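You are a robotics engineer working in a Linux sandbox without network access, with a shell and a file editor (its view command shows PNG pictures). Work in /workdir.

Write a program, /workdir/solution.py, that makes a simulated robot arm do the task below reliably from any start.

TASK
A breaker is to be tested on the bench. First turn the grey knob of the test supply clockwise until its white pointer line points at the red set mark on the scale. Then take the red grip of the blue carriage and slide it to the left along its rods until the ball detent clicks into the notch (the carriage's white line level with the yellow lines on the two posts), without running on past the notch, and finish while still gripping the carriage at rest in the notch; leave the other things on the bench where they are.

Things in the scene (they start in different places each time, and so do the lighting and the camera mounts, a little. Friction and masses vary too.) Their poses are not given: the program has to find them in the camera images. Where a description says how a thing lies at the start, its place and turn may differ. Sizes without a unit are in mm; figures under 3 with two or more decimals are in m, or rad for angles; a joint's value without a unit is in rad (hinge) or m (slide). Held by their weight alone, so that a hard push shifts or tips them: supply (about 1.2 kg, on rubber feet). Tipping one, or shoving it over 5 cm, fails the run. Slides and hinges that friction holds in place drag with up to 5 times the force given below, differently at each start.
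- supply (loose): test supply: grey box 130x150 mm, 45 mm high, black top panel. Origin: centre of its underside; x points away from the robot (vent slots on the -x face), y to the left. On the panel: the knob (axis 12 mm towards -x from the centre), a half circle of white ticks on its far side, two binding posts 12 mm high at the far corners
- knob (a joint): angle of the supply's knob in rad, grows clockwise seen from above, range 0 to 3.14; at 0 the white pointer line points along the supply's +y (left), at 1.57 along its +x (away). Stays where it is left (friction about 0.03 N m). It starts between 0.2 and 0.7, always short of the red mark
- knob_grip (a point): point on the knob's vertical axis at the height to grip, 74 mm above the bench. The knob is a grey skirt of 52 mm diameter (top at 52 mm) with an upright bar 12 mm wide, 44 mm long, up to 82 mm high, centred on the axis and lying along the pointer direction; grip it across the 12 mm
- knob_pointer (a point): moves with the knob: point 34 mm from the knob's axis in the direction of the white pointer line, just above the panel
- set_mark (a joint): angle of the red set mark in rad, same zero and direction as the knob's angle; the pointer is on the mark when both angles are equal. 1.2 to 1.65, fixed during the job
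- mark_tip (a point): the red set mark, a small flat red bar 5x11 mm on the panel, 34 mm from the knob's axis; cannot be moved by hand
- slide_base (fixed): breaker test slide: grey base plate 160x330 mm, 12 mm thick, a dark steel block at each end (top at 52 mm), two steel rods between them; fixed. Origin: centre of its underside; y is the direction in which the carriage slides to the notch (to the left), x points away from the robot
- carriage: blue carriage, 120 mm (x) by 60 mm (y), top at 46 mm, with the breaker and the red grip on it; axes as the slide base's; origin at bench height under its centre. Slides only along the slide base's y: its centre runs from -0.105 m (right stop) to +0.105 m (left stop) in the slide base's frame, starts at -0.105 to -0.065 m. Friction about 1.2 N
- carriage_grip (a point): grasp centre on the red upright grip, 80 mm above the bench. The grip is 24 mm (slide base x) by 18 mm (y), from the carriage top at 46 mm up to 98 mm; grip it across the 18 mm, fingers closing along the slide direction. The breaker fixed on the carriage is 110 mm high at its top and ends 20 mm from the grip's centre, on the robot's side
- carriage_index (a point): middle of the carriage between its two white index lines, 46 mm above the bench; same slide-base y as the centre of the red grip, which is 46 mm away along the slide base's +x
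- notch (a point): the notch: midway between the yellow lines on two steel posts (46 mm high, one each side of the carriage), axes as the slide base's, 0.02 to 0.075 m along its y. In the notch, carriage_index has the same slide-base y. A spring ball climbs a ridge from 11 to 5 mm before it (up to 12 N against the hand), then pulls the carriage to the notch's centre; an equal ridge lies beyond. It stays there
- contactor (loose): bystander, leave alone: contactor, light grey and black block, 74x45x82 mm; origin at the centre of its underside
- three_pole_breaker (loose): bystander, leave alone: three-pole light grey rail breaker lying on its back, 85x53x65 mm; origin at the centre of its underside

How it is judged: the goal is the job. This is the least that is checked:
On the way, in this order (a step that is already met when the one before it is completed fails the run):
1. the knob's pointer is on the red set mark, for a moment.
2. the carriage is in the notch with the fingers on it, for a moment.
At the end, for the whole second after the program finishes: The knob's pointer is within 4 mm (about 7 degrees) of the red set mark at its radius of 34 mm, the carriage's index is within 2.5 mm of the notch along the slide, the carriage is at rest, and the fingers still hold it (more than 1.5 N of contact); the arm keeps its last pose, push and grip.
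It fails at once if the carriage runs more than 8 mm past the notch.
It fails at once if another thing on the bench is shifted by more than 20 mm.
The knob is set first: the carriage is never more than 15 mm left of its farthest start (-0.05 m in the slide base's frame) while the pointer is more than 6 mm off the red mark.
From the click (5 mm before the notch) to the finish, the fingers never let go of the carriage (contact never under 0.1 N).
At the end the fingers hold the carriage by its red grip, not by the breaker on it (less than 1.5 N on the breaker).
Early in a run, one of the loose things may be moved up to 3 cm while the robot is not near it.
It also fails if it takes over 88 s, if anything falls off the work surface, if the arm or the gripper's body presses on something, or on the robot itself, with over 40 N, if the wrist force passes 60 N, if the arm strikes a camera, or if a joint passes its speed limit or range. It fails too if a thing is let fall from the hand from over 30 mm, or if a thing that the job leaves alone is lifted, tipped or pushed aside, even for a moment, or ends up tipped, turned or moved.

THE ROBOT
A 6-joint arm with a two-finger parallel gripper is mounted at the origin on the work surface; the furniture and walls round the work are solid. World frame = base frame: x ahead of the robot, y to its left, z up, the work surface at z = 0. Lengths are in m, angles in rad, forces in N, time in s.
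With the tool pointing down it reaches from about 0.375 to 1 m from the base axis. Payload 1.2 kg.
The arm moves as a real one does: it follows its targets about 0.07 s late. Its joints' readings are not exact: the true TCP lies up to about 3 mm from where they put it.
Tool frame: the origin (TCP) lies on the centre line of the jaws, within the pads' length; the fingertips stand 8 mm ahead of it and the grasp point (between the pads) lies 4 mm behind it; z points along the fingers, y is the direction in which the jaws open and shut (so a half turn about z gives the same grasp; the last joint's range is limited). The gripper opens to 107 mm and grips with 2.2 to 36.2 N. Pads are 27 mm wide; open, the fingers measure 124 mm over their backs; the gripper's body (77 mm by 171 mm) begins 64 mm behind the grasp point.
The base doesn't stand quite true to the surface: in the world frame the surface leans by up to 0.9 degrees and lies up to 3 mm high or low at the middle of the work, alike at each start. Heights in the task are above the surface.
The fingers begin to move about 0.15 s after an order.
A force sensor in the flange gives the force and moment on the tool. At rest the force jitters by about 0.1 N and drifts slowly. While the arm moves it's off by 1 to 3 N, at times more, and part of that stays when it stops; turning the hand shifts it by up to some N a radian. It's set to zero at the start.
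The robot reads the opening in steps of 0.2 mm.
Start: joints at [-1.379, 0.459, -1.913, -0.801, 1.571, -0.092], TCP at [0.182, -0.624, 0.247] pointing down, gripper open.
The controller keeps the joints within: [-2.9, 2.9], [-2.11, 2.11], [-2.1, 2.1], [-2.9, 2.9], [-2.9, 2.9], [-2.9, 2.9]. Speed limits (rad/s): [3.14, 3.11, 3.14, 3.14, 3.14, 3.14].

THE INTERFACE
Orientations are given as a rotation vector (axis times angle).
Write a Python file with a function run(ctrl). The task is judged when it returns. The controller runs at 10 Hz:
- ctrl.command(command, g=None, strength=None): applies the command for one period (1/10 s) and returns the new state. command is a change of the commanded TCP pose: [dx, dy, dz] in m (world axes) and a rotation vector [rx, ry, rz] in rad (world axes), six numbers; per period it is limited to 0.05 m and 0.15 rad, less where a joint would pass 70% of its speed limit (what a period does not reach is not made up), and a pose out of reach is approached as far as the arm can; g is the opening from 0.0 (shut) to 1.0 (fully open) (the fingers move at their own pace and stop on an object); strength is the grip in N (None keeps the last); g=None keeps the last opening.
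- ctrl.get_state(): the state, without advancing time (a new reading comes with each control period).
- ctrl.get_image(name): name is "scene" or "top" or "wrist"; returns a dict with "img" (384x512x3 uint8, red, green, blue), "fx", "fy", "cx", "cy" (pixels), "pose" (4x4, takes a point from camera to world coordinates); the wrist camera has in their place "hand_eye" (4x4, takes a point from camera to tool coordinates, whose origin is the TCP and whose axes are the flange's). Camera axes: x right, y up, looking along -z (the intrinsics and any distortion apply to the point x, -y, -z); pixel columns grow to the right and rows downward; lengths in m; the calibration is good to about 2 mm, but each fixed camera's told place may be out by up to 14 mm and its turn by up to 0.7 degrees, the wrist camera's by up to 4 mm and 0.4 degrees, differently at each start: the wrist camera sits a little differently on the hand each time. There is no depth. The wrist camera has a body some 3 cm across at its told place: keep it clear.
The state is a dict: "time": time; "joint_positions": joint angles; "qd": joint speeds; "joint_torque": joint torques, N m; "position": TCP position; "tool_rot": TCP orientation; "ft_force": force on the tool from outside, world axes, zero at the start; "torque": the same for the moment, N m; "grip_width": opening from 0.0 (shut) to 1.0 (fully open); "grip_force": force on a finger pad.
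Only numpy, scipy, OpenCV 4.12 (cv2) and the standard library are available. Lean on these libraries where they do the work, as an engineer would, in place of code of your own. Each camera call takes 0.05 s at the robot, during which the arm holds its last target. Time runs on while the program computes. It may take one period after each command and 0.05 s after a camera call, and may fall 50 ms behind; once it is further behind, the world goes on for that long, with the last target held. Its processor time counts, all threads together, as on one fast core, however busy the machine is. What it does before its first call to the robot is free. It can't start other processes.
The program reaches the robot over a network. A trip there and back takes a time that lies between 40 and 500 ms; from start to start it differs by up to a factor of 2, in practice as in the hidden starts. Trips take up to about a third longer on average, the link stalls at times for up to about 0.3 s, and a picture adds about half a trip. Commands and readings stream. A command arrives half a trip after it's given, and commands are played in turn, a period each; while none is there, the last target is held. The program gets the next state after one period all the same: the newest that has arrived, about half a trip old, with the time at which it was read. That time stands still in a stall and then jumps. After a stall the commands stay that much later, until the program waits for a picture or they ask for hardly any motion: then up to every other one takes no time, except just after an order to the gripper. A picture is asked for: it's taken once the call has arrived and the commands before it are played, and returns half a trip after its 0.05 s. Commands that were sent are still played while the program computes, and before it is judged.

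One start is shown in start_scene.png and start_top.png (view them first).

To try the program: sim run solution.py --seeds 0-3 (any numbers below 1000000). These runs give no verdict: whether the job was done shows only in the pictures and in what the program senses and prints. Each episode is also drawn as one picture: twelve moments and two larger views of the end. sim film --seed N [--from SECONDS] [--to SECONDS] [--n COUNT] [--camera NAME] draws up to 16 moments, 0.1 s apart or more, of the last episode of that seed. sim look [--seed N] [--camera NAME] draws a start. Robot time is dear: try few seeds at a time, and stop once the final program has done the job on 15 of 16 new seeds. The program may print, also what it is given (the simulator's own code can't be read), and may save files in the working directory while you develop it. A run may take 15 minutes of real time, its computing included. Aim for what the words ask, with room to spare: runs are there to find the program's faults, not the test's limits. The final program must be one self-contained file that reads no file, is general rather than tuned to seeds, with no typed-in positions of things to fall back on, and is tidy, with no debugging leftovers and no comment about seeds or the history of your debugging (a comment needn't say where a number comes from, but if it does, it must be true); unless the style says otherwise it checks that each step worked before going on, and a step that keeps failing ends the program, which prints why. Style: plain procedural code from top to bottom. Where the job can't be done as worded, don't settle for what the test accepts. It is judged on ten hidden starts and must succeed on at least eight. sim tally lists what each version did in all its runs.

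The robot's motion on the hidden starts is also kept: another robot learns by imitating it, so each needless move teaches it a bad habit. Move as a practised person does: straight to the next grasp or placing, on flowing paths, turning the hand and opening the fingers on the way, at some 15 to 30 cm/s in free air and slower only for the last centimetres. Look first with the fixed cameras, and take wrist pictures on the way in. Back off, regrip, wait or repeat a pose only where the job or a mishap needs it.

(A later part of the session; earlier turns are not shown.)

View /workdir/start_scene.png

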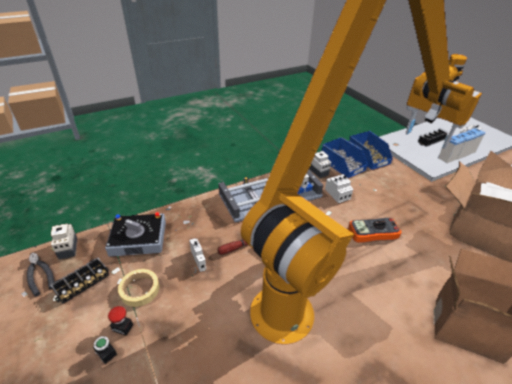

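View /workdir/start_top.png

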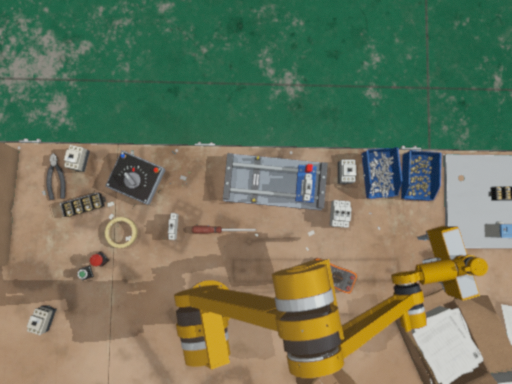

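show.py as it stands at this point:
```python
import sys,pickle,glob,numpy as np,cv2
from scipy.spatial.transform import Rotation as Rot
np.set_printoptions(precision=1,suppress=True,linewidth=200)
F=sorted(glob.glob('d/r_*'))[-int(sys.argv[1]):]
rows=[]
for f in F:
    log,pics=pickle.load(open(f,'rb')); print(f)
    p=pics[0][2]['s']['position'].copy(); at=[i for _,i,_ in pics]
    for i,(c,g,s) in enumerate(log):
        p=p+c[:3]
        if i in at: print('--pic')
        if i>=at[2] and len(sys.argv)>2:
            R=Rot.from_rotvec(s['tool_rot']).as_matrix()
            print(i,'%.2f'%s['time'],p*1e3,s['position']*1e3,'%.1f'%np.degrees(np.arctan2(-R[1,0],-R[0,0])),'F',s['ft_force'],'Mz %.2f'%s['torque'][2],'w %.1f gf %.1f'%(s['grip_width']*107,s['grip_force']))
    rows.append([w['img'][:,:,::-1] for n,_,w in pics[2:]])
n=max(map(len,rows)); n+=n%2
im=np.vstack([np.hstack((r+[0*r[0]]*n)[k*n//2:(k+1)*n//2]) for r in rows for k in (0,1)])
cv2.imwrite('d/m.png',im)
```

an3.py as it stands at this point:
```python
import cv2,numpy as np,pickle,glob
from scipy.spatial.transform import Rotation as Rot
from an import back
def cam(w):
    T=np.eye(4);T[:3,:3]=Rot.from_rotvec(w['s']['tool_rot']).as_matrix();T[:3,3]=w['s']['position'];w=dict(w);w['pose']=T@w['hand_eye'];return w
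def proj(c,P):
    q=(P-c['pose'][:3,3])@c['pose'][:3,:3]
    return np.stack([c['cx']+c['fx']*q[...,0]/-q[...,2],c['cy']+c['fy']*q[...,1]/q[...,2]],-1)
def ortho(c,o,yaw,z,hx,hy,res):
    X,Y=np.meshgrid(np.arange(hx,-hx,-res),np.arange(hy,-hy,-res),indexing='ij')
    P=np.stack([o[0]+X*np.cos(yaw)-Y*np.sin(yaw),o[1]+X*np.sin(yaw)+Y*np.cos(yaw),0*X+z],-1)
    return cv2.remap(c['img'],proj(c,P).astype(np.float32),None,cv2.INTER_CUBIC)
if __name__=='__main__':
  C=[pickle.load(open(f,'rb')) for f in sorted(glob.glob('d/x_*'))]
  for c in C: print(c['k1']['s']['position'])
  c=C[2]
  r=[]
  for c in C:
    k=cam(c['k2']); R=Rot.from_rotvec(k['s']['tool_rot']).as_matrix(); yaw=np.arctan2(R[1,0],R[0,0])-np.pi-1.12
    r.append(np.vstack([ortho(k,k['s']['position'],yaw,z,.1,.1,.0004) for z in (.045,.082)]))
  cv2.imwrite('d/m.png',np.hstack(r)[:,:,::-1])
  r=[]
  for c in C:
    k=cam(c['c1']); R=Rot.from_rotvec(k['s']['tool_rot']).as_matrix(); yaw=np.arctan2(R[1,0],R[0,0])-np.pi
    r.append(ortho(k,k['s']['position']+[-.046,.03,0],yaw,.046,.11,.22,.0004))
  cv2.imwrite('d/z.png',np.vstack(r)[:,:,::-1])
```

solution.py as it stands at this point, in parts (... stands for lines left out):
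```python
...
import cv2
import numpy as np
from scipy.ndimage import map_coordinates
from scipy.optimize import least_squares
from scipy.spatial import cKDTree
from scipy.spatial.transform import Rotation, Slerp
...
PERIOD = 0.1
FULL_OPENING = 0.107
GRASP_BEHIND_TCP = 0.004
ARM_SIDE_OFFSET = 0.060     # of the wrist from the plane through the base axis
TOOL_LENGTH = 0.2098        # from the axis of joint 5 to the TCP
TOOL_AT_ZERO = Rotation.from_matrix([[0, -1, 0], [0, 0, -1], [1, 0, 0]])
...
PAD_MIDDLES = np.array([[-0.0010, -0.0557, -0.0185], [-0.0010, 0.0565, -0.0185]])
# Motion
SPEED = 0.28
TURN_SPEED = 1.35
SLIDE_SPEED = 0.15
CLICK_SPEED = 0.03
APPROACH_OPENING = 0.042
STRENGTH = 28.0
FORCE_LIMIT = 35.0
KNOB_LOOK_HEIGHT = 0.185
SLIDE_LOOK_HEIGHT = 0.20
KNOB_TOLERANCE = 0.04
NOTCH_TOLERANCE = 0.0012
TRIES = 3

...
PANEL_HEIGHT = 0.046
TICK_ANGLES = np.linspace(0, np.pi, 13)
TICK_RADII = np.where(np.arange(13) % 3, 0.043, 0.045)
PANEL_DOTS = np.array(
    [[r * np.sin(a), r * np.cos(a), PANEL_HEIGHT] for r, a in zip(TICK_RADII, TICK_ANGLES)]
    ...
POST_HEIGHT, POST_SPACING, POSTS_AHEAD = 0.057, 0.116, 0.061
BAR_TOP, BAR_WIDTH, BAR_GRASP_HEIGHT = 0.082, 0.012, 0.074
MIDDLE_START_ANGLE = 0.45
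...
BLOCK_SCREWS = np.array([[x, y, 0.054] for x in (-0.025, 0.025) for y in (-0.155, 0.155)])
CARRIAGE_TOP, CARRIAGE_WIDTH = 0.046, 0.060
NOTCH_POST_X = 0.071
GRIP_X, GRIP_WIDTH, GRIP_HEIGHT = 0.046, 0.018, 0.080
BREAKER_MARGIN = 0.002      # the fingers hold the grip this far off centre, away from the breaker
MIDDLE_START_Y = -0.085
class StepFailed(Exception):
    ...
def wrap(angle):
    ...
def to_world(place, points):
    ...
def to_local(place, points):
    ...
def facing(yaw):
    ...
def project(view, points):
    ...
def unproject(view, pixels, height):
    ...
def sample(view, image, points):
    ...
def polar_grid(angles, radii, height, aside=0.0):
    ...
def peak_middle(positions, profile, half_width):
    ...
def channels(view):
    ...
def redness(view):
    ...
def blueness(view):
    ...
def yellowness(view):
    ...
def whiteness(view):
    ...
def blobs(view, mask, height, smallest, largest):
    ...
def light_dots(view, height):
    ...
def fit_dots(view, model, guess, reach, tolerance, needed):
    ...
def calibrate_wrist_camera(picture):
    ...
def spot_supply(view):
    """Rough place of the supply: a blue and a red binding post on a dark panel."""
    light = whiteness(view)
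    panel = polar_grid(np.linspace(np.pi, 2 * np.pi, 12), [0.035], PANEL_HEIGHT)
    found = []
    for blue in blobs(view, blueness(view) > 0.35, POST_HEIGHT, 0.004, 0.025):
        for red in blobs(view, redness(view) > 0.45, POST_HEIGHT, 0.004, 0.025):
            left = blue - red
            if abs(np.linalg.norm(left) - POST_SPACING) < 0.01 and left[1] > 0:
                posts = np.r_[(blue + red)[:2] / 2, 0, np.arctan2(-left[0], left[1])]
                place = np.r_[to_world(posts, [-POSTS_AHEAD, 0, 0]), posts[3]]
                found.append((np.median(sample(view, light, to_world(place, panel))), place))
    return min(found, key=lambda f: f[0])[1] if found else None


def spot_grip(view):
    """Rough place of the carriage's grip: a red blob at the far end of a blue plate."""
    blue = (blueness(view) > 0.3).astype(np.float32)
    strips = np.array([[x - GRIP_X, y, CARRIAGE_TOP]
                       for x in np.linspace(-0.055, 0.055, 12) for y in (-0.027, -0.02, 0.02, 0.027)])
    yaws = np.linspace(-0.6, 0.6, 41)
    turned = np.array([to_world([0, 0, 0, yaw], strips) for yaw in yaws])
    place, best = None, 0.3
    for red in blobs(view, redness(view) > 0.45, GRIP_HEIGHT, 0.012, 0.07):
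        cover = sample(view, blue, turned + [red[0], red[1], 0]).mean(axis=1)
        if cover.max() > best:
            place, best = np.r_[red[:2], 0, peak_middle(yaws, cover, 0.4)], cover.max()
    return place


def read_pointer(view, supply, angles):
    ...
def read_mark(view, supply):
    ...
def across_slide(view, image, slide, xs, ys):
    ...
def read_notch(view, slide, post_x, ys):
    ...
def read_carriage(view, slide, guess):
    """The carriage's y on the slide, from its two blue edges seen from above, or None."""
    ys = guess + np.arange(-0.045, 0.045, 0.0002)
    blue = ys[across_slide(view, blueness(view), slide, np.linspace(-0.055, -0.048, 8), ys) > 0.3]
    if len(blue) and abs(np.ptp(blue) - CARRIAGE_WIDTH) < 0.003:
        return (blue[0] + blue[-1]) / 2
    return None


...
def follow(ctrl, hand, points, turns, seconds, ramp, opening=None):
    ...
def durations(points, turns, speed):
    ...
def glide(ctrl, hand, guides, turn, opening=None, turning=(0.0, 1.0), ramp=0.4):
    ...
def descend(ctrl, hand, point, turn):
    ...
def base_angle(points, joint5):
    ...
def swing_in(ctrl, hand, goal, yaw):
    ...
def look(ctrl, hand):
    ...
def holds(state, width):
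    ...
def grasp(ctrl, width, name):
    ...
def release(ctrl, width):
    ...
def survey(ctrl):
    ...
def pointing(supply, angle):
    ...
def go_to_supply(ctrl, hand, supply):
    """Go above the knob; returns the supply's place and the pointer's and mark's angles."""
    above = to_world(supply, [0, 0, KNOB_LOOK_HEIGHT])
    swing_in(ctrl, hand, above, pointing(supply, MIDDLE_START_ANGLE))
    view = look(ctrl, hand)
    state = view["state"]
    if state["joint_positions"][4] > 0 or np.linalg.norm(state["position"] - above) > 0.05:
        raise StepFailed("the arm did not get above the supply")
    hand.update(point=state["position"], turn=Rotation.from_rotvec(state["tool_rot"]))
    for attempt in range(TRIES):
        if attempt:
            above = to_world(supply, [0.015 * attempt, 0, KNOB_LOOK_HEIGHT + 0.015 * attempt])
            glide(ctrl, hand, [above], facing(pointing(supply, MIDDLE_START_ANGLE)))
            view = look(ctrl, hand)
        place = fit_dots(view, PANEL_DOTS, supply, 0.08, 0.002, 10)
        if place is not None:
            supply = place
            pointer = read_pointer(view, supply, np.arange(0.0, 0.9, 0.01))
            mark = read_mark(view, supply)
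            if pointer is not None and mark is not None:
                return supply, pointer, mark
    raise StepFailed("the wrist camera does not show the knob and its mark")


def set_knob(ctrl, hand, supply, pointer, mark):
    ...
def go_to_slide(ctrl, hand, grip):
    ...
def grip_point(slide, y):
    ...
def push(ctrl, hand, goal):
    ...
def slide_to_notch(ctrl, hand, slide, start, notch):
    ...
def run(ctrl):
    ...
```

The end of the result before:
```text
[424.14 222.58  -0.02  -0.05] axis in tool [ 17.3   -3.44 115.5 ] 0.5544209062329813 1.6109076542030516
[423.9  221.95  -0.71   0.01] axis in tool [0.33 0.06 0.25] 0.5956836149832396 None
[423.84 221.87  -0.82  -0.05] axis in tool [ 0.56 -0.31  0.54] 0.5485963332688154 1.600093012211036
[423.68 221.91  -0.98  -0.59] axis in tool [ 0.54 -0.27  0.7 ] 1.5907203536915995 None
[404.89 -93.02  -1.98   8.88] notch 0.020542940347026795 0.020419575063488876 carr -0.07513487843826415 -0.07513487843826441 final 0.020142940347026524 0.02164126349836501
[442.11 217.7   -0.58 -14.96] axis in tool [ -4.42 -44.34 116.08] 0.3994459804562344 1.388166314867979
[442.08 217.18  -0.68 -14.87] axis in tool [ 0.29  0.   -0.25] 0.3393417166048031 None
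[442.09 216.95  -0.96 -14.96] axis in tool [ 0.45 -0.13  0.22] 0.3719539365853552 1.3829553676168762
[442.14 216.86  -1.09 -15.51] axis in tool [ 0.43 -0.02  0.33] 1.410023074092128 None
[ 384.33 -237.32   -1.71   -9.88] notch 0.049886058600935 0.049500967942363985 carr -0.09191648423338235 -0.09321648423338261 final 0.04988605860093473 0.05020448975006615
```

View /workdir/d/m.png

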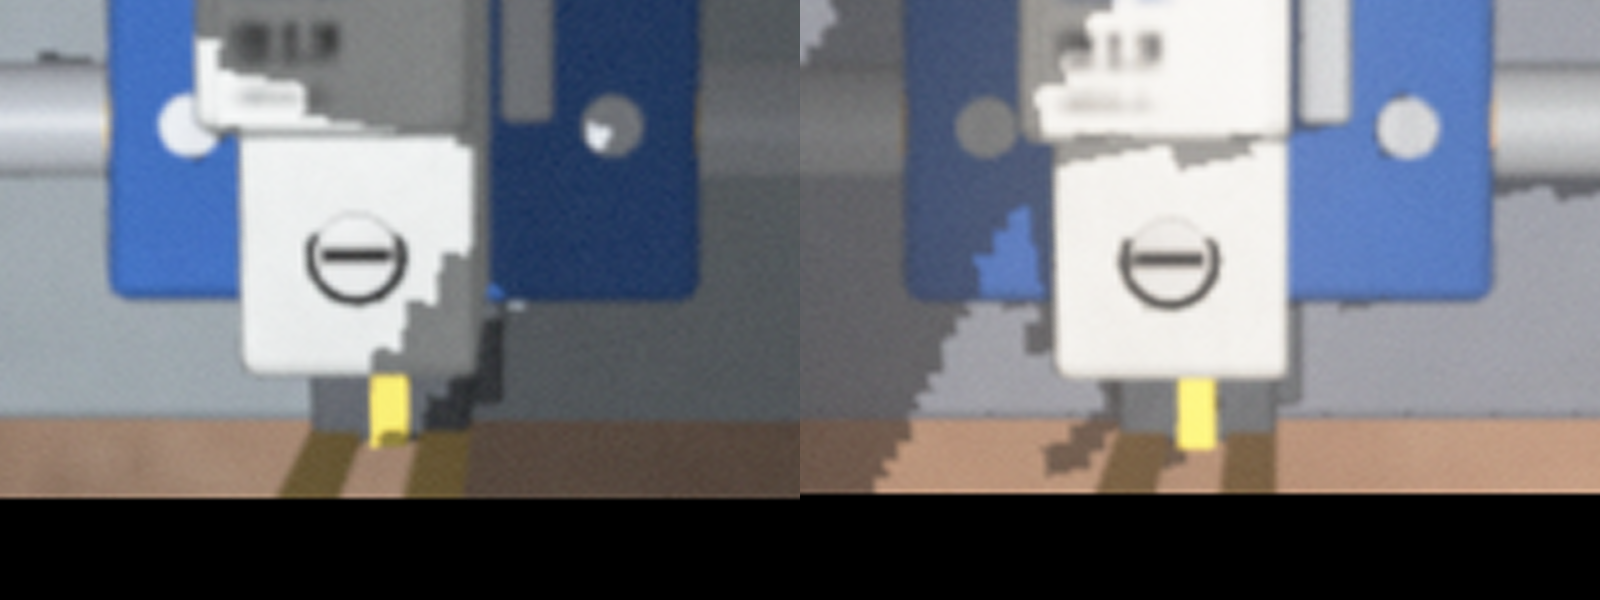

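```bash
cd /workdir; sed -i 's/np.linspace(-0.055, -0.048, 8), ys) > 0.3\]/np.linspace(-0.055, -0.048, 8), ys) > 0.2]/; s/blue = (blueness(view) > 0.3)/blue = (blueness(view) > 0.25)/' solution.py
mkdir -p d/looks; for i in $(seq 100 149); do f=$(sim look --seed $i --camera top | sed 's/picture: //'); mv $f d/looks/$i.png; done
cat > an6.py <<'E'
from solution import *
import pickle,glob
np.set_printoptions(precision=0,suppress=True,linewidth=200)
c=pickle.load(open(sorted(glob.glob('d/cap_*'))[0],'rb'))['top']; T=[]
for f in sorted(glob.glob('d/looks/*')):
    v=dict(c,img=cv2.imread(f)[:,:,::-1].copy()); s,g=spot_supply(v),spot_grip(v); U=[1e3,1e3,1e3,57.3]
    print(f,None if s is None else s*U,None if g is None else g*U)
    im=v['img'].copy()
    for p,z in((s,.05),(g,.08)):
        if p is not None:
            a,b=project(v,to_world(p,[[0,0,z],[-.12,0,z]])).round().astype(int); cv2.line(im,tuple(a),tuple(b),(0,255,0)); 
    T.append(im[120:240,70:390,::-1])
cv2.imwrite('d/m.png',np.vstack([np.hstack(T[i:i+5]) for i in range(0,50,5)]))
E
python3 an6.py
```

View /workdir/d/m.png

```text
d/looks/100.png [452. 291.   0. -14.] [ 446. -238.    0.   -7.]
d/looks/101.png [441. 156.   0.  -4.] [ 423. -267.    0.   -7.]
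d/looks/102.png [392. 231.   0.  13.] [ 474. -254.    0.   -3.]
d/looks/103.png [379. 278.   0.  17.] [ 443. -242.    0.   -1.]
d/looks/104.png [436. 209.   0. -18.] [ 489. -293.    0.    9.]
d/looks/105.png [395. 248.   0.  -7.] [ 475. -196.    0.   -3.]
d/looks/106.png [397. 280.   0.   2.] [ 403. -281.    0.  -10.]
d/looks/107.png [419. 238.   0.   0.] [ 461. -131.    0.    8.]
d/looks/108.png [446. 159.   0.   0.] [ 489. -233.    0.    1.]
d/looks/109.png [434. 221.   0.   1.] [ 419. -268.    0.   10.]
d/looks/110.png [429. 157.   0. -13.] [ 432. -264.    0.   -3.]
d/looks/111.png [377. 231.   0. -16.] [ 446. -249.    0.   -4.]
d/looks/112.png [394. 246.   0. -20.] [ 460. -266.    0.    6.]
d/looks/113.png [396. 241.   0. -17.] [ 488. -189.    0.    2.]
d/looks/114.png [412. 263.   0.  -5.] [ 438. -283.    0.   -8.]
d/looks/115.png [422. 218.   0.  11.] [ 467. -279.    0.   -2.]
d/looks/116.png [408. 189.   0.  18.] [ 460. -235.    0.   -2.]
d/looks/117.png [445. 147.   0.  -3.] [ 503. -241.    0.    1.]
d/looks/118.png [420. 244.   0. -15.] [ 470. -222.    0.    7.]
d/looks/119.png [440. 298.   0.  -9.] [ 464. -235.    0.   12.]
d/looks/120.png [367. 275.   0.   9.] [ 443. -265.    0.    4.]
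d/looks/121.png [388. 215.   0.  20.] [ 439. -185.    0.  -11.]
d/looks/122.png [424. 238.   0. -10.] [ 480. -232.    0.   10.]
d/looks/123.png [437. 132.   0. -24.] [ 481. -266.    0.    8.]
d/looks/124.png [402. 157.   0.  19.] [ 439. -284.    0.   -2.]
d/looks/125.png [417. 243.   0.  -0.] [ 463. -233.    0.   -9.]
d/looks/126.png [420. 232.   0.  19.] [ 457. -263.    0.   -7.]
d/looks/127.png [453. 176.   0.  14.] [ 462. -250.    0.   -9.]
d/looks/128.png [432. 192.   0. -21.] [ 471. -270.    0.    1.]
d/looks/129.png [449. 243.   0.  -1.] [ 452. -227.    0.   -6.]
d/looks/130.png [424. 223.   0.  -1.] [ 454. -173.    0.  -10.]
d/looks/131.png [434. 243.   0.  -7.] [ 492. -219.    0.    7.]
d/looks/132.png [454. 291.   0.  -6.] [ 480. -211.    0.   -7.]
d/looks/133.png [376. 213.   0. -15.] [ 445. -269.    0.    3.]
d/looks/134.png [438. 249.   0.   8.] [ 433. -264.    0.   -2.]
d/looks/135.png [420. 184.   0.   0.] [ 497. -173.    0.    1.]
d/looks/136.png [454. 239.   0.   3.] [ 494. -237.    0.    4.]
d/looks/137.png [412. 218.   0.  -3.] [ 467. -289.    0.    1.]
d/looks/138.png [411. 268.   0. -10.] [ 466. -223.    0.    3.]
d/looks/139.png [392. 230.   0.  -1.] [ 463. -209.    0.    3.]
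d/looks/140.png [428. 230.   0. -11.] [ 475. -172.    0.   10.]
d/looks/141.png [352. 285.   0.  -3.] [ 426. -264.    0.    6.]
d/looks/142.png [416. 196.   0.  22.] [ 475. -260.    0.   -2.]
d/looks/143.png [419. 219.   0. -10.] [ 456. -280.    0.   -7.]
d/looks/144.png [418. 254.   0.  -8.] [ 474. -165.    0.   -7.]
d/looks/145.png [403. 256.   0.  -4.] [ 472. -246.    0.    7.]
d/looks/146.png [394. 200.   0.   3.] [ 449. -210.    0.   -8.]
d/looks/147.png [348. 266.   0.   4.] [ 436. -188.    0.   -8.]
d/looks/148.png [379. 228.   0.   4.] [ 493. -127.    0.    3.]
d/looks/149.png [379. 262.   0.  13.] [ 425. -262.    0.   -2.]
```

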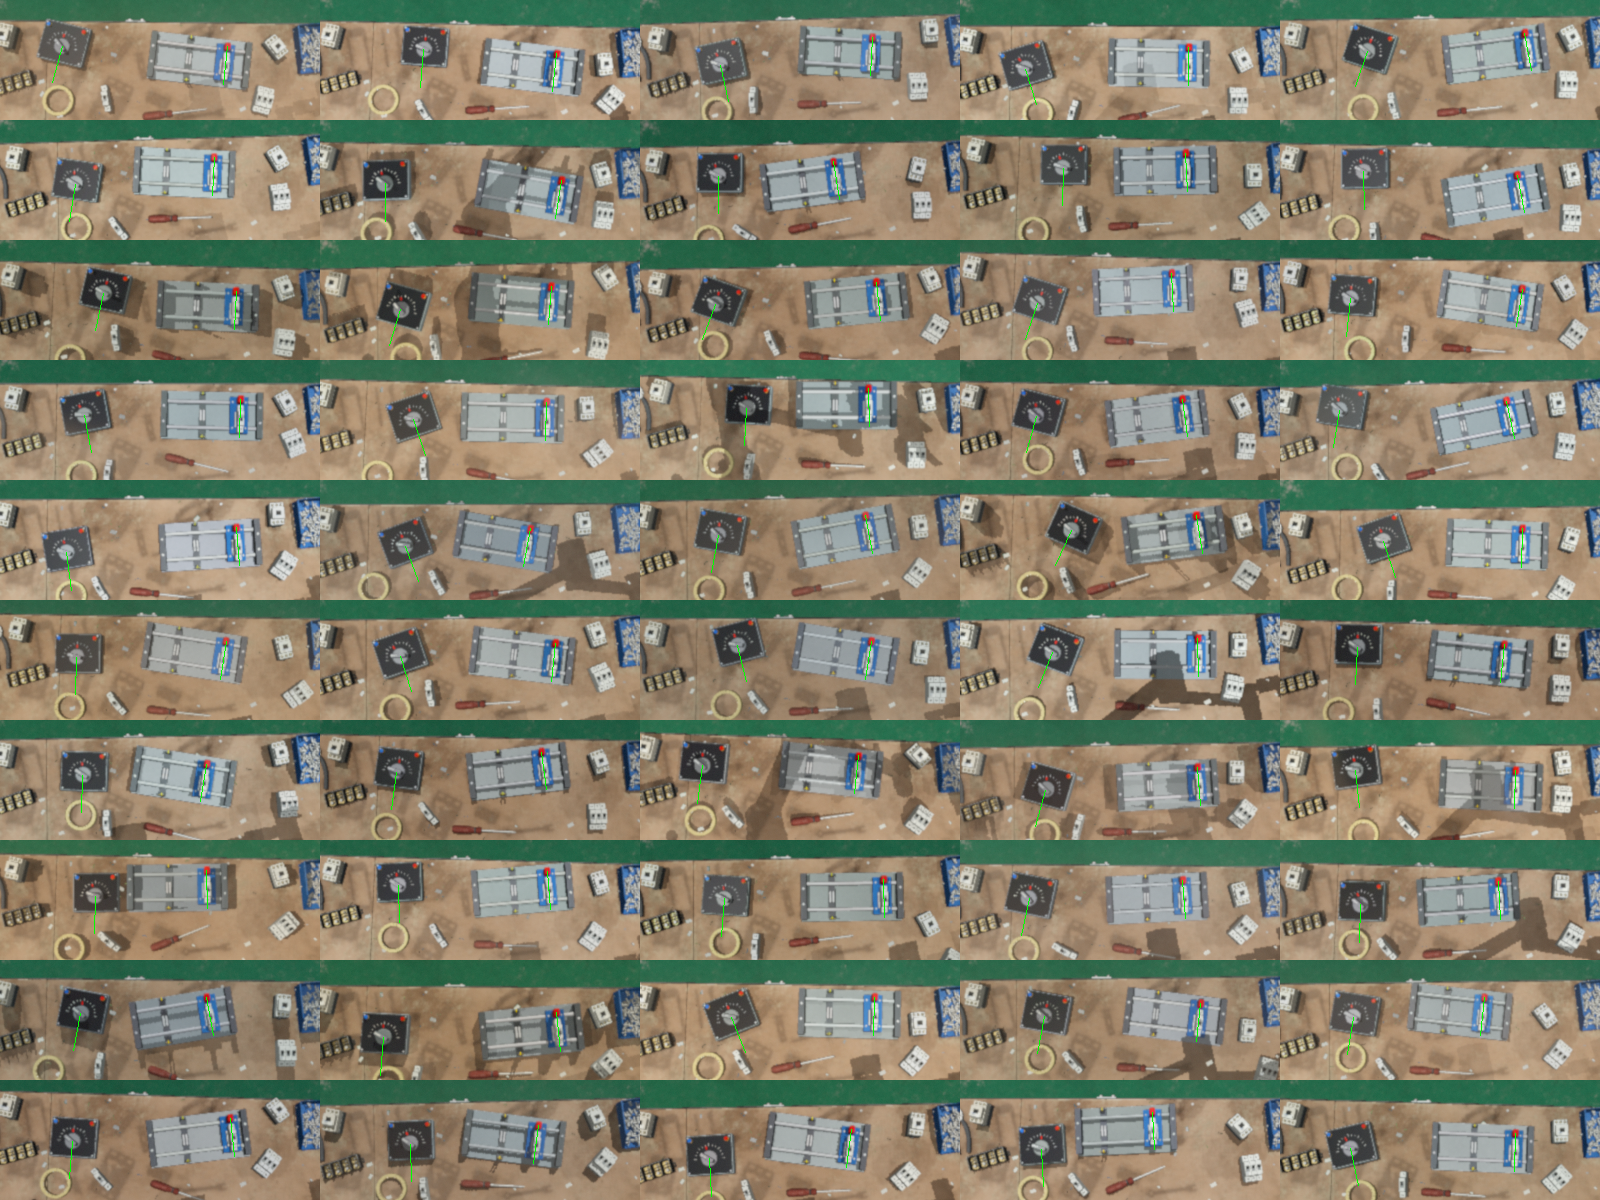

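```bash
cd /workdir; cat > an7.py <<'E'
from solution import *
import pickle,glob
np.set_printoptions(precision=2,suppress=True,linewidth=200)
c=pickle.load(open(sorted(glob.glob('d/cap_*'))[0],'rb'))['top']; M=[]
for f in sorted(glob.glob('d/looks/*')):
    v=dict(c,img=cv2.imread(f)[:,:,::-1].copy()); s,g=spot_supply(v),spot_grip(v)
    (a,b),(u,w),(p,q)=np.r_[project(v,to_world(s,[[.061,.058,.057],[.061,-.058,.057]])),project(v,to_world(g,[[0,0,.08]]))].round().astype(int)
    B,R,G=blueness(v)[b-3:b+4,a-3:a+4],redness(v)[w-3:w+4,u-3:u+4],redness(v)[q-6:q+7,p-6:p+7]
    M.append([int(f[-7:-4]),B.max(),(B>.35).sum(),R.max(),(R>.45).sum(),G.max(),(G>.45).sum()])
M=np.array(M); print(M[M[:,3].argsort()[:5]],M[M[:,1].argsort()[:5]],M.min(0),M.max(0),sep='\n')
E
python3 an7.py
cat > wrap.txt <<'E'

import pickle, time
_run = run
class Spy:
    def __init__(s, c): s.c=c; s.log=[]; s.pics=[]
    def get_state(s): return s.c.get_state()
    def command(s, cmd, g=None, strength=None):
        st=s.c.command(cmd,g=g,strength=strength); s.log.append((np.array(cmd),g,st)); return st
    def get_image(s,n):
        w=s.c.get_image(n); s.pics.append((n,len(s.log),dict(w,s=s.c.get_state()))); return w
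K={}
_sk,_sn=set_knob,slide_to_notch
def set_knob(c,h,*a): K['k']=a; K['h']=h; _sk(c,h,*a)
def slide_to_notch(c,h,*a): K['s']=a; _sn(c,h,*a)
def run(ctrl):
    s=Spy(ctrl)
    try:
        _run(s); print('t',ctrl.get_state()['time'],'pics',len(s.pics),'latency~',round(s.pics[1][2]['s']['time']-s.pics[0][2]['s']['time'],2))
        h=K['h']; sup,p,m=K['k']; sl,c,n=K['s']
        release(s,GRIP_WIDTH)
        glide(s,h,[h['point']+[0,0,.07]],h['turn'],.107); v=look(s,h)
        print('INSPECT start %.4f notch %.4f after release:'%(c,n),read_carriage(v,sl,n),read_notch(v,sl,-.071,n+np.arange(-.005,.005,.0002)))
        glide(s,h,[h['point']+[0,0,.07],to_world(sup,[0,0,.2]),to_world(sup,[.04,0,.13])],facing(pointing(sup,m))); v=look(s,h)
        q=fit_dots(v,PANEL_DOTS,sup,.02,.002,8)
        print('INSPECT shift',((q-sup)*[1e3,1e3,1e3,57.3]).round(1),'start %.2f mark %.3f'%(p,m),read_mark(v,q),'pointer',read_pointer(v,q,np.arange(0,2,.01)))
    finally:
        pickle.dump((s.log,s.pics),open('d/r_%d.pkl'%(time.time()*1000),'wb'))
E
cat solution.py wrap.txt > dev.py; for s in 100 119 123 141; do sim run dev.py --seeds $s-$s | grep -v drawn; done; python3 show.py 4
```

View /workdir/d/m.png

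```text
[[144.     0.58  10.     0.53   9.     0.6   34.  ]
 [102.     0.61  11.     0.54   8.     0.62  35.  ]
 [119.     0.61  11.     0.55  11.     0.73  39.  ]
 [105.     0.6   14.     0.56  10.     0.67  36.  ]
 [114.     0.6   13.     0.57  10.     0.71  41.  ]]
[[137.     0.54  10.     0.6    8.     0.74  43.  ]
 [113.     0.56  10.     0.58   9.     0.66  32.  ]
 [100.     0.57   8.     0.61  12.     0.62  34.  ]
 [144.     0.58  10.     0.53   9.     0.6   34.  ]
 [114.     0.6   13.     0.57  10.     0.71  41.  ]]
[100.     0.54   8.     0.53   8.     0.56  32.  ]
[149.     0.75  16.     0.8   21.     0.81  49.  ]
seed 100: ran (21.29 s, 0.07 s of it while the program computed)
  peaks (forces smoothed over 0.04 s; joint_speed as a share of its limit): {'wrist_N': 13.97, 'joint_speed': 0.42}
  printed:
    The pointer is 0.9 degrees from the mark.
    The carriage is held -0.1 mm from the notch's centre.
    t 16.175 pics 6 latency~ 0.3
    INSPECT start -0.0833 notch 0.0357 after release: 0.03582588643975592 0.035804900952344634
    INSPECT shift [ 1.8 -0.6 -0.7 -0.2] start 0.67 mark 1.460 1.4775871055843923 pointer 1.4808381647481073
1 run
seed 119: ran (21.6 s, 0.05 s of it while the program computed)
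  peaks (forces smoothed over 0.04 s; joint_speed as a share of its limit): {'wrist_N': 13.77, 'joint_speed': 0.34}
  printed:
    The pointer is 0.6 degrees from the mark.
    The carriage is held +0.2 mm from the notch's centre.
    t 16.65 pics 6 latency~ 0.28
    INSPECT start -0.0795 notch 0.0685 after release: 0.06874940989546245 0.06865306671535747
    INSPECT shift [ 1.  -0.8 -1.1 -0.1] start 0.56 mark 1.205 1.219834759351627 pointer 1.2174801316033605
1 run
seed 123: ran (20.28 s)
  peaks (forces smoothed over 0.04 s; joint_speed as a share of its limit): {'wrist_N': 10.38, 'joint_speed': 0.47}
  printed:
    The pointer is 0.6 degrees from the mark.
    The carriage is held -0.1 mm from the notch's centre.
    t 15.7833 pics 6 latency~ 0.21
    INSPECT start -0.0745 notch 0.0335 after release: 0.033786739887739045 0.03376902169251389
    INSPECT shift [ 0.8 -0.9  0.1 -0.1] start 0.28 mark 1.559 1.5693246675179646 pointer 1.567851900028413
1 run
seed 141: ran (22.77 s)
  peaks (forces smoothed over 0.04 s; joint_speed as a share of its limit): {'wrist_N': 12.55, 'joint_speed': 0.4}
  printed:
    The pointer is 0.8 degrees from the mark.
    The carriage is held -0.0 mm from the notch's centre.
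    t 17.2583 pics 6 latency~ 0.34
    INSPECT start -0.0802 notch 0.0426 after release: 0.04309442173362914 0.04320287420488305
    INSPECT shift [ 0.8 -0.4 -0.9 -0.5] start 0.45 mark 1.465 1.484776791381817 pointer 1.4708619508710983
1 run
d/r_1799215397139.pkl
--pic
--pic
--pic
--pic
--pic
--pic
d/r_1799215435486.pkl
--pic
--pic
--pic
--pic
--pic
--pic
d/r_1799215470078.pkl
--pic
--pic
--pic
--pic
--pic
--pic
d/r_1799215506206.pkl
--pic
--pic
--pic
--pic
--pic
--pic
```

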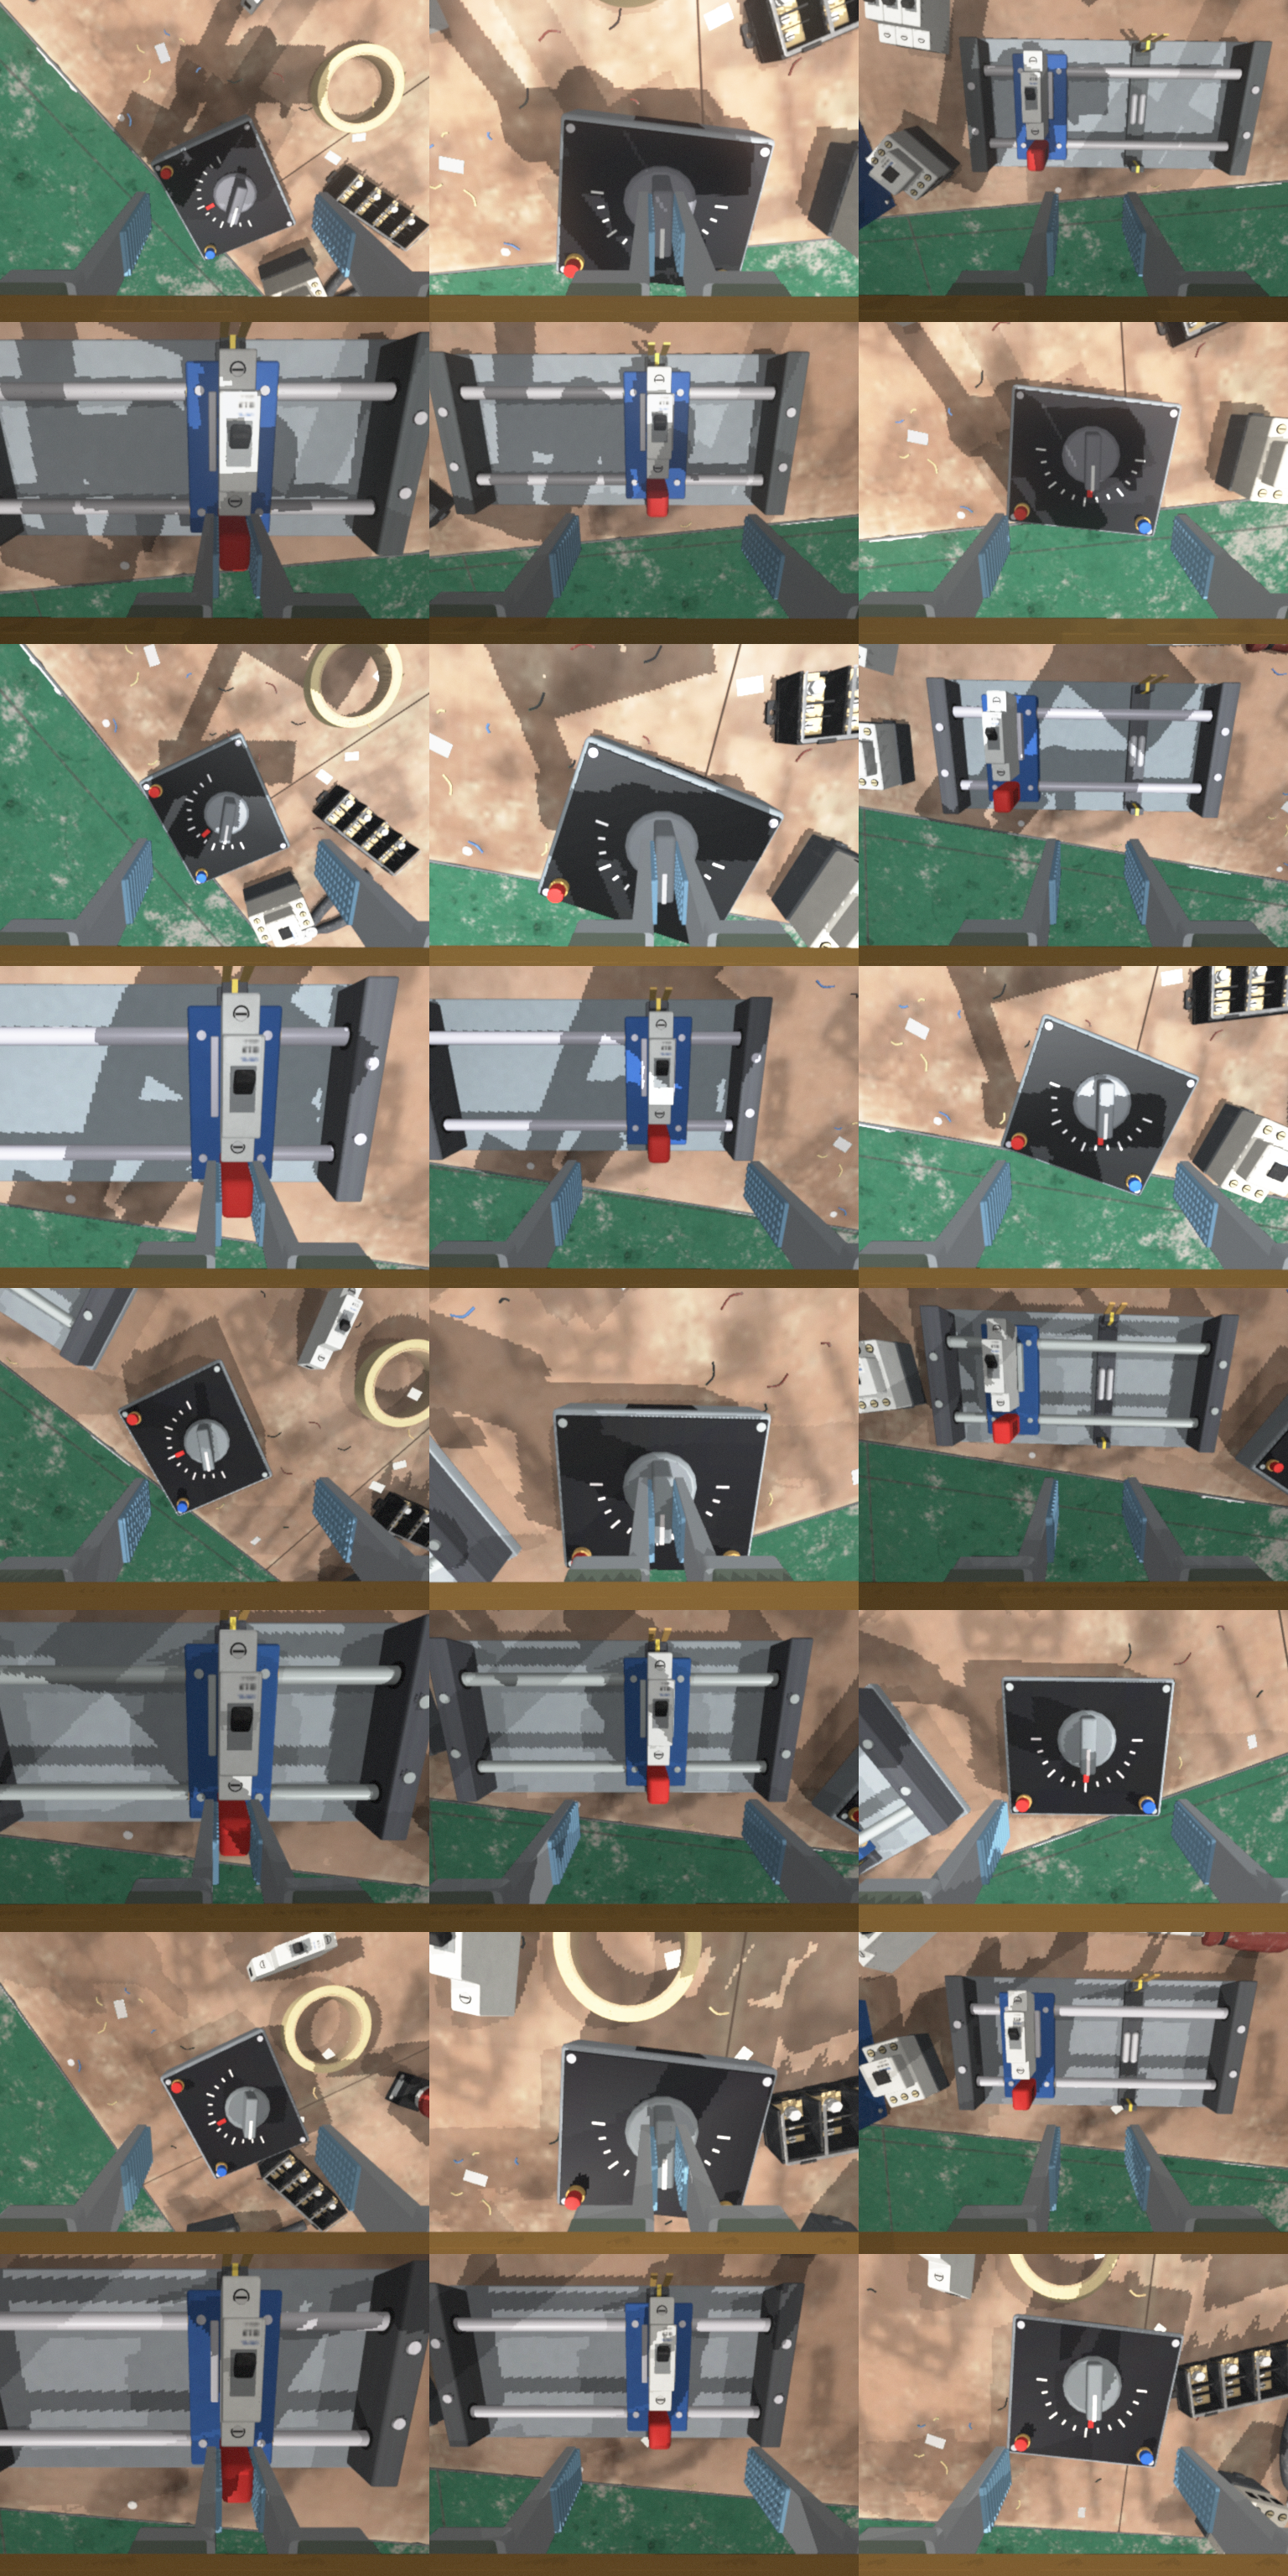

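```bash
cd /workdir; sed -i 's/redness(view) > 0.45/redness(view) > 0.4/g; s/^FORCE_LIMIT = 35.0/FORCE_LIMIT = 40.0/' solution.py
python3 an6.py | grep -c None
cat > an8.py <<'E'
import solution as S
from solution import *
import pickle,glob
from an3 import cam
np.set_printoptions(precision=2,suppress=True,linewidth=200)
pm=S.peak_middle; L=[]
def p2(a,b,c): L.append(b.max()); return pm(a,b,c)
S.peak_middle=p2
ls=S.least_squares; N=[]
def l2(*a,**k):
    r=ls(*a,**k); N.append((len(r.fun)//2,round(abs(r.fun).max(),1))); return r
S.least_squares=l2
for f in sorted(glob.glob('d/r_*'))[2:]:
    log,pics=pickle.load(open(f,'rb')); P=[p[2] for p in pics]; L.clear(); n=[]
    he=calibrate_wrist_camera(P[1]); n.append(N[-1]); s=spot_supply(P[0]); g0=spot_grip(P[0]); V=[None,None]+[cam(dict(p,hand_eye=he)) for p in P[2:]]
    s=fit_dots(V[2],PANEL_DOTS,s,.08,.002,10); n.append(N[-1]); read_pointer(V[2],s,np.arange(0,.9,.01)); read_mark(V[2],s)
    fit_dots(V[3],PANEL_DOTS,s,.01,.002,7); n.append(N[-1])
    g=np.r_[spot_grip(V[4])[:3],g0[3]]; sl=fit_dots(V[4],BLOCK_SCREWS,np.r_[to_world(g,[-GRIP_X,.085,0]),g[3]],.035,.005,3); n.append(N[-1])
    t=read_notch(V[4],sl,.071,np.arange(.01,.085,.0002)); read_notch(V[5],sl,-.071,t+np.arange(-.005,.005,.0002))
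    print(np.array(L),[(a,float(b)) for a,b in n],(he-P[1]['hand_eye'])[:3,3]*1e3, (g-g0)*1e3)
E
python3 an8.py
cat > inj.txt <<'E'

_sv,_gs,_rm,_rn=survey,go_to_slide,read_mark,read_notch
C={'m':0,'n':0}
def survey(c):
    s,g=_sv(c); return s+[-.03,.025,0,.1],g+[-.025,-.02,0,.08]
def read_mark(*a):
    C['m']+=1; return None if C['m']==1 else _rm(*a)
def read_notch(*a):
    C['n']+=1; r=_rn(*a); print('notch read',r); return None if C['n']==1 else r
def go_to_slide(*a):
    s,c,n=_gs(*a); return s,c,n-.003
E
cat solution.py inj.txt wrap.txt > dev.py; sim run dev.py --seeds 144-144; sim film --seed 144 --to 8 --n 16 --camera scene
```

```text
0
[0.92 0.29 0.5  0.83 0.43 0.4 ] [(2, 0.4), (14, 0.7), (8, 1.9), (4, 0.3)] [1.77 0.48 1.88] [ 9.28 18.    0.    0.  ]
[0.95 0.3  0.5  0.61 0.4  0.43] [(2, 0.3), (13, 0.2), (10, 0.3), (4, 0.3)] [ 2.83 -0.85  3.16] [  1.5  -12.07   0.     0.  ]
[0.86 0.3  0.5  0.64 0.47 0.45] [(2, 0.6), (15, 0.3), (10, 0.4), (4, 0.2)] [-0.4   0.49  2.19] [ -8.63 -13.12   0.     0.  ]
[0.83 0.3  0.5  0.77 0.46 0.43] [(2, 0.4), (15, 1.0), (10, 0.4), (4, 0.2)] [ 1.15 -0.84  3.5 ] [10.78  6.97  0.    0.  ]
seed 144: stopped at 8.41 s: the program stopped with an error, or used up its computing time (8.41 s, 0.05 s of it while the program computed)
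  peaks (forces smoothed over 0.04 s; joint_speed as a share of its limit): {'wrist_N': 1.12, 'joint_speed': 0.29}
  printed:
    Traceback (most recent call last):
      File "/workdir/dev.py", line 532, in run
        h=K['h']; sup,p,m=K['k']; sl,c,n=K['s']
          ~^^^^^
    KeyError: 'h'
    Stopped: the wrist camera does not show the knob and its mark.
    t 8.3167 pics 5 latency~ 0.33
seed 144 drawn, picture: /workdir/pics/film_18_144.png
1 run
picture: /workdir/pics/part_0_144.png
```

```bash
cd /workdir; python3 show.py 1 >/dev/null; cat > an9.py <<'E'
from solution import *
import pickle,glob
from an3 import cam
log,pics=pickle.load(open(sorted(glob.glob('d/r_*'))[-1],'rb')); P=[p[2] for p in pics]
he=calibrate_wrist_camera(P[1]); s0=spot_supply(P[0]); s=s0+[-.03,.025,0,.1]; print(s0,s)
for p in P[2:]:
    v=cam(dict(p,hand_eye=he)); print(fit_dots(v,PANEL_DOTS,s,.08,.002,10),fit_dots(v,PANEL_DOTS,s0,.1,.002,7))
E
python3 an9.py
```

View /workdir/d/m.png

View /workdir/pics/part_0_144.png

```text
[ 0.38609498  0.22717424  0.         -0.15539815] [ 0.35609498  0.25217424  0.         -0.05539815]
None [ 0.43141308  0.21283791 -0.00133642 -0.17428029]
None [ 0.43175354  0.21254711 -0.00117801 -0.17482876]
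None [ 0.43158598  0.21263574 -0.00116299 -0.17444587]
```

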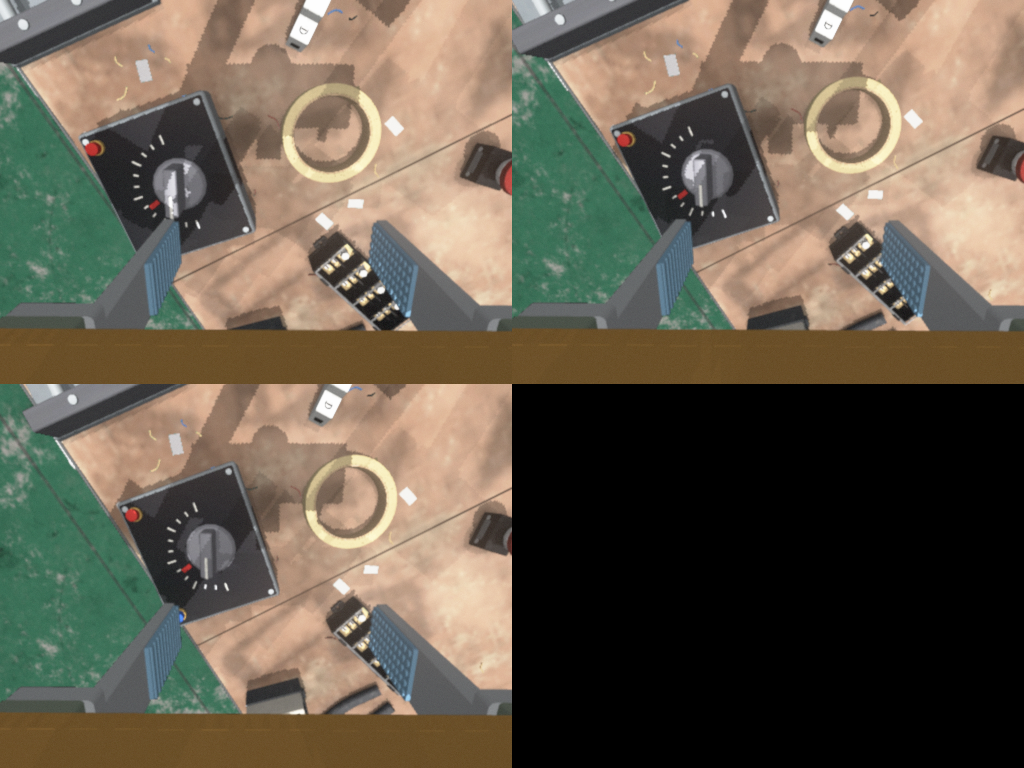

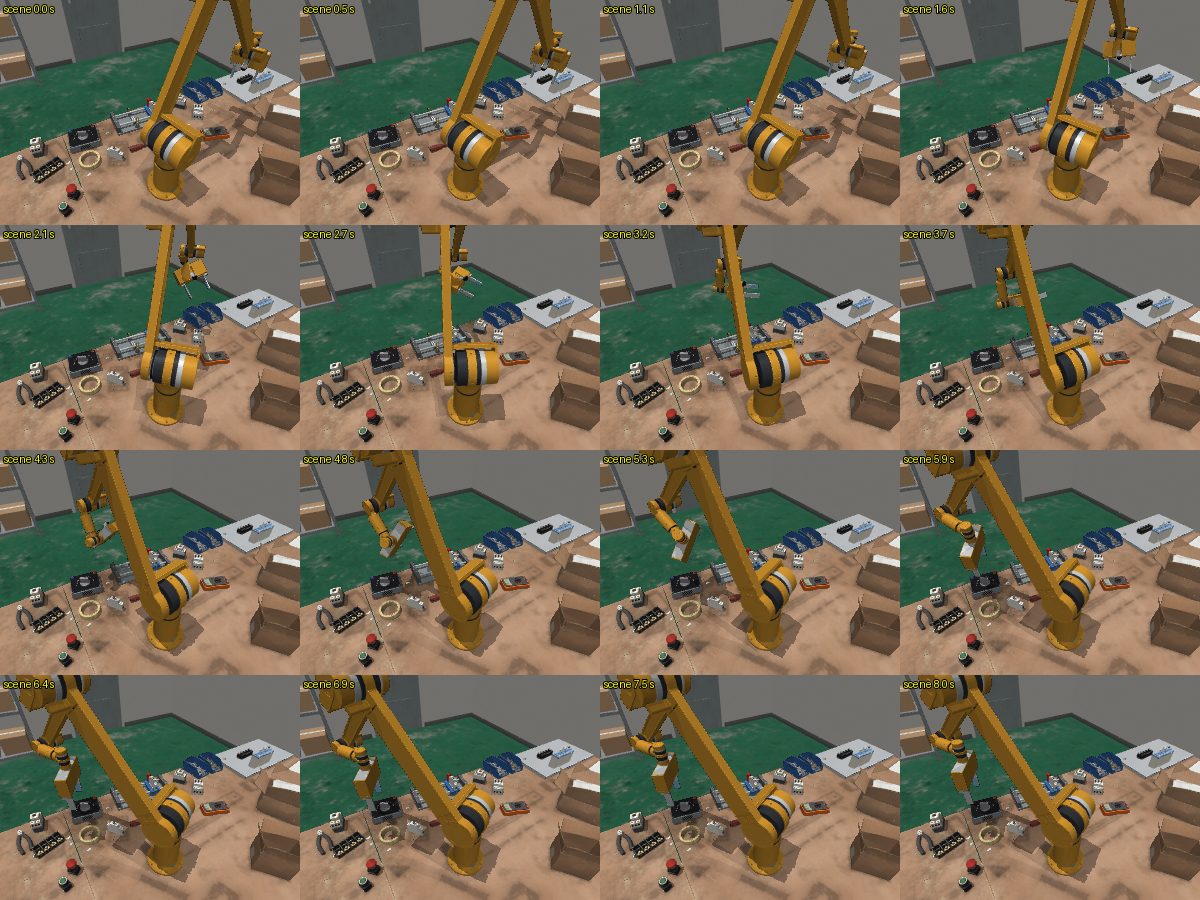

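```bash
cd /workdir; sed -i 's/PANEL_DOTS, supply, 0.08, 0.002, 10/PANEL_DOTS, supply, 0.13, 0.002, 10/' solution.py; cat solution.py inj.txt wrap.txt > dev.py; sim run dev.py --seeds 144-144; python3 show.py 1 >/dev/null
```

```text
seed 144: ran (24.62 s)
  peaks (forces smoothed over 0.04 s; joint_speed as a share of its limit): {'wrist_N': 13.63, 'joint_speed': 0.35}
  printed:
    The pointer is 0.7 degrees from the mark.
    notch read None
    notch read 0.04782203452100992
    notch read 0.04754652722586825
    notch read 0.047036878865251465
    The carriage is held +0.1 mm from the notch's centre.
    t 19.7583 pics 9 latency~ 0.31
    notch read 0.04747030899230796
    INSPECT start -0.0751 notch 0.0448 after release: 0.04752203452100963 0.04747030899230796
    INSPECT shift [ 1.  -0.5  0.6 -0.2] start 0.34 mark 1.227 1.239256009507165 pointer 1.2356451722216562
seed 144 drawn, picture: /workdir/pics/film_19_144.png
1 run
```

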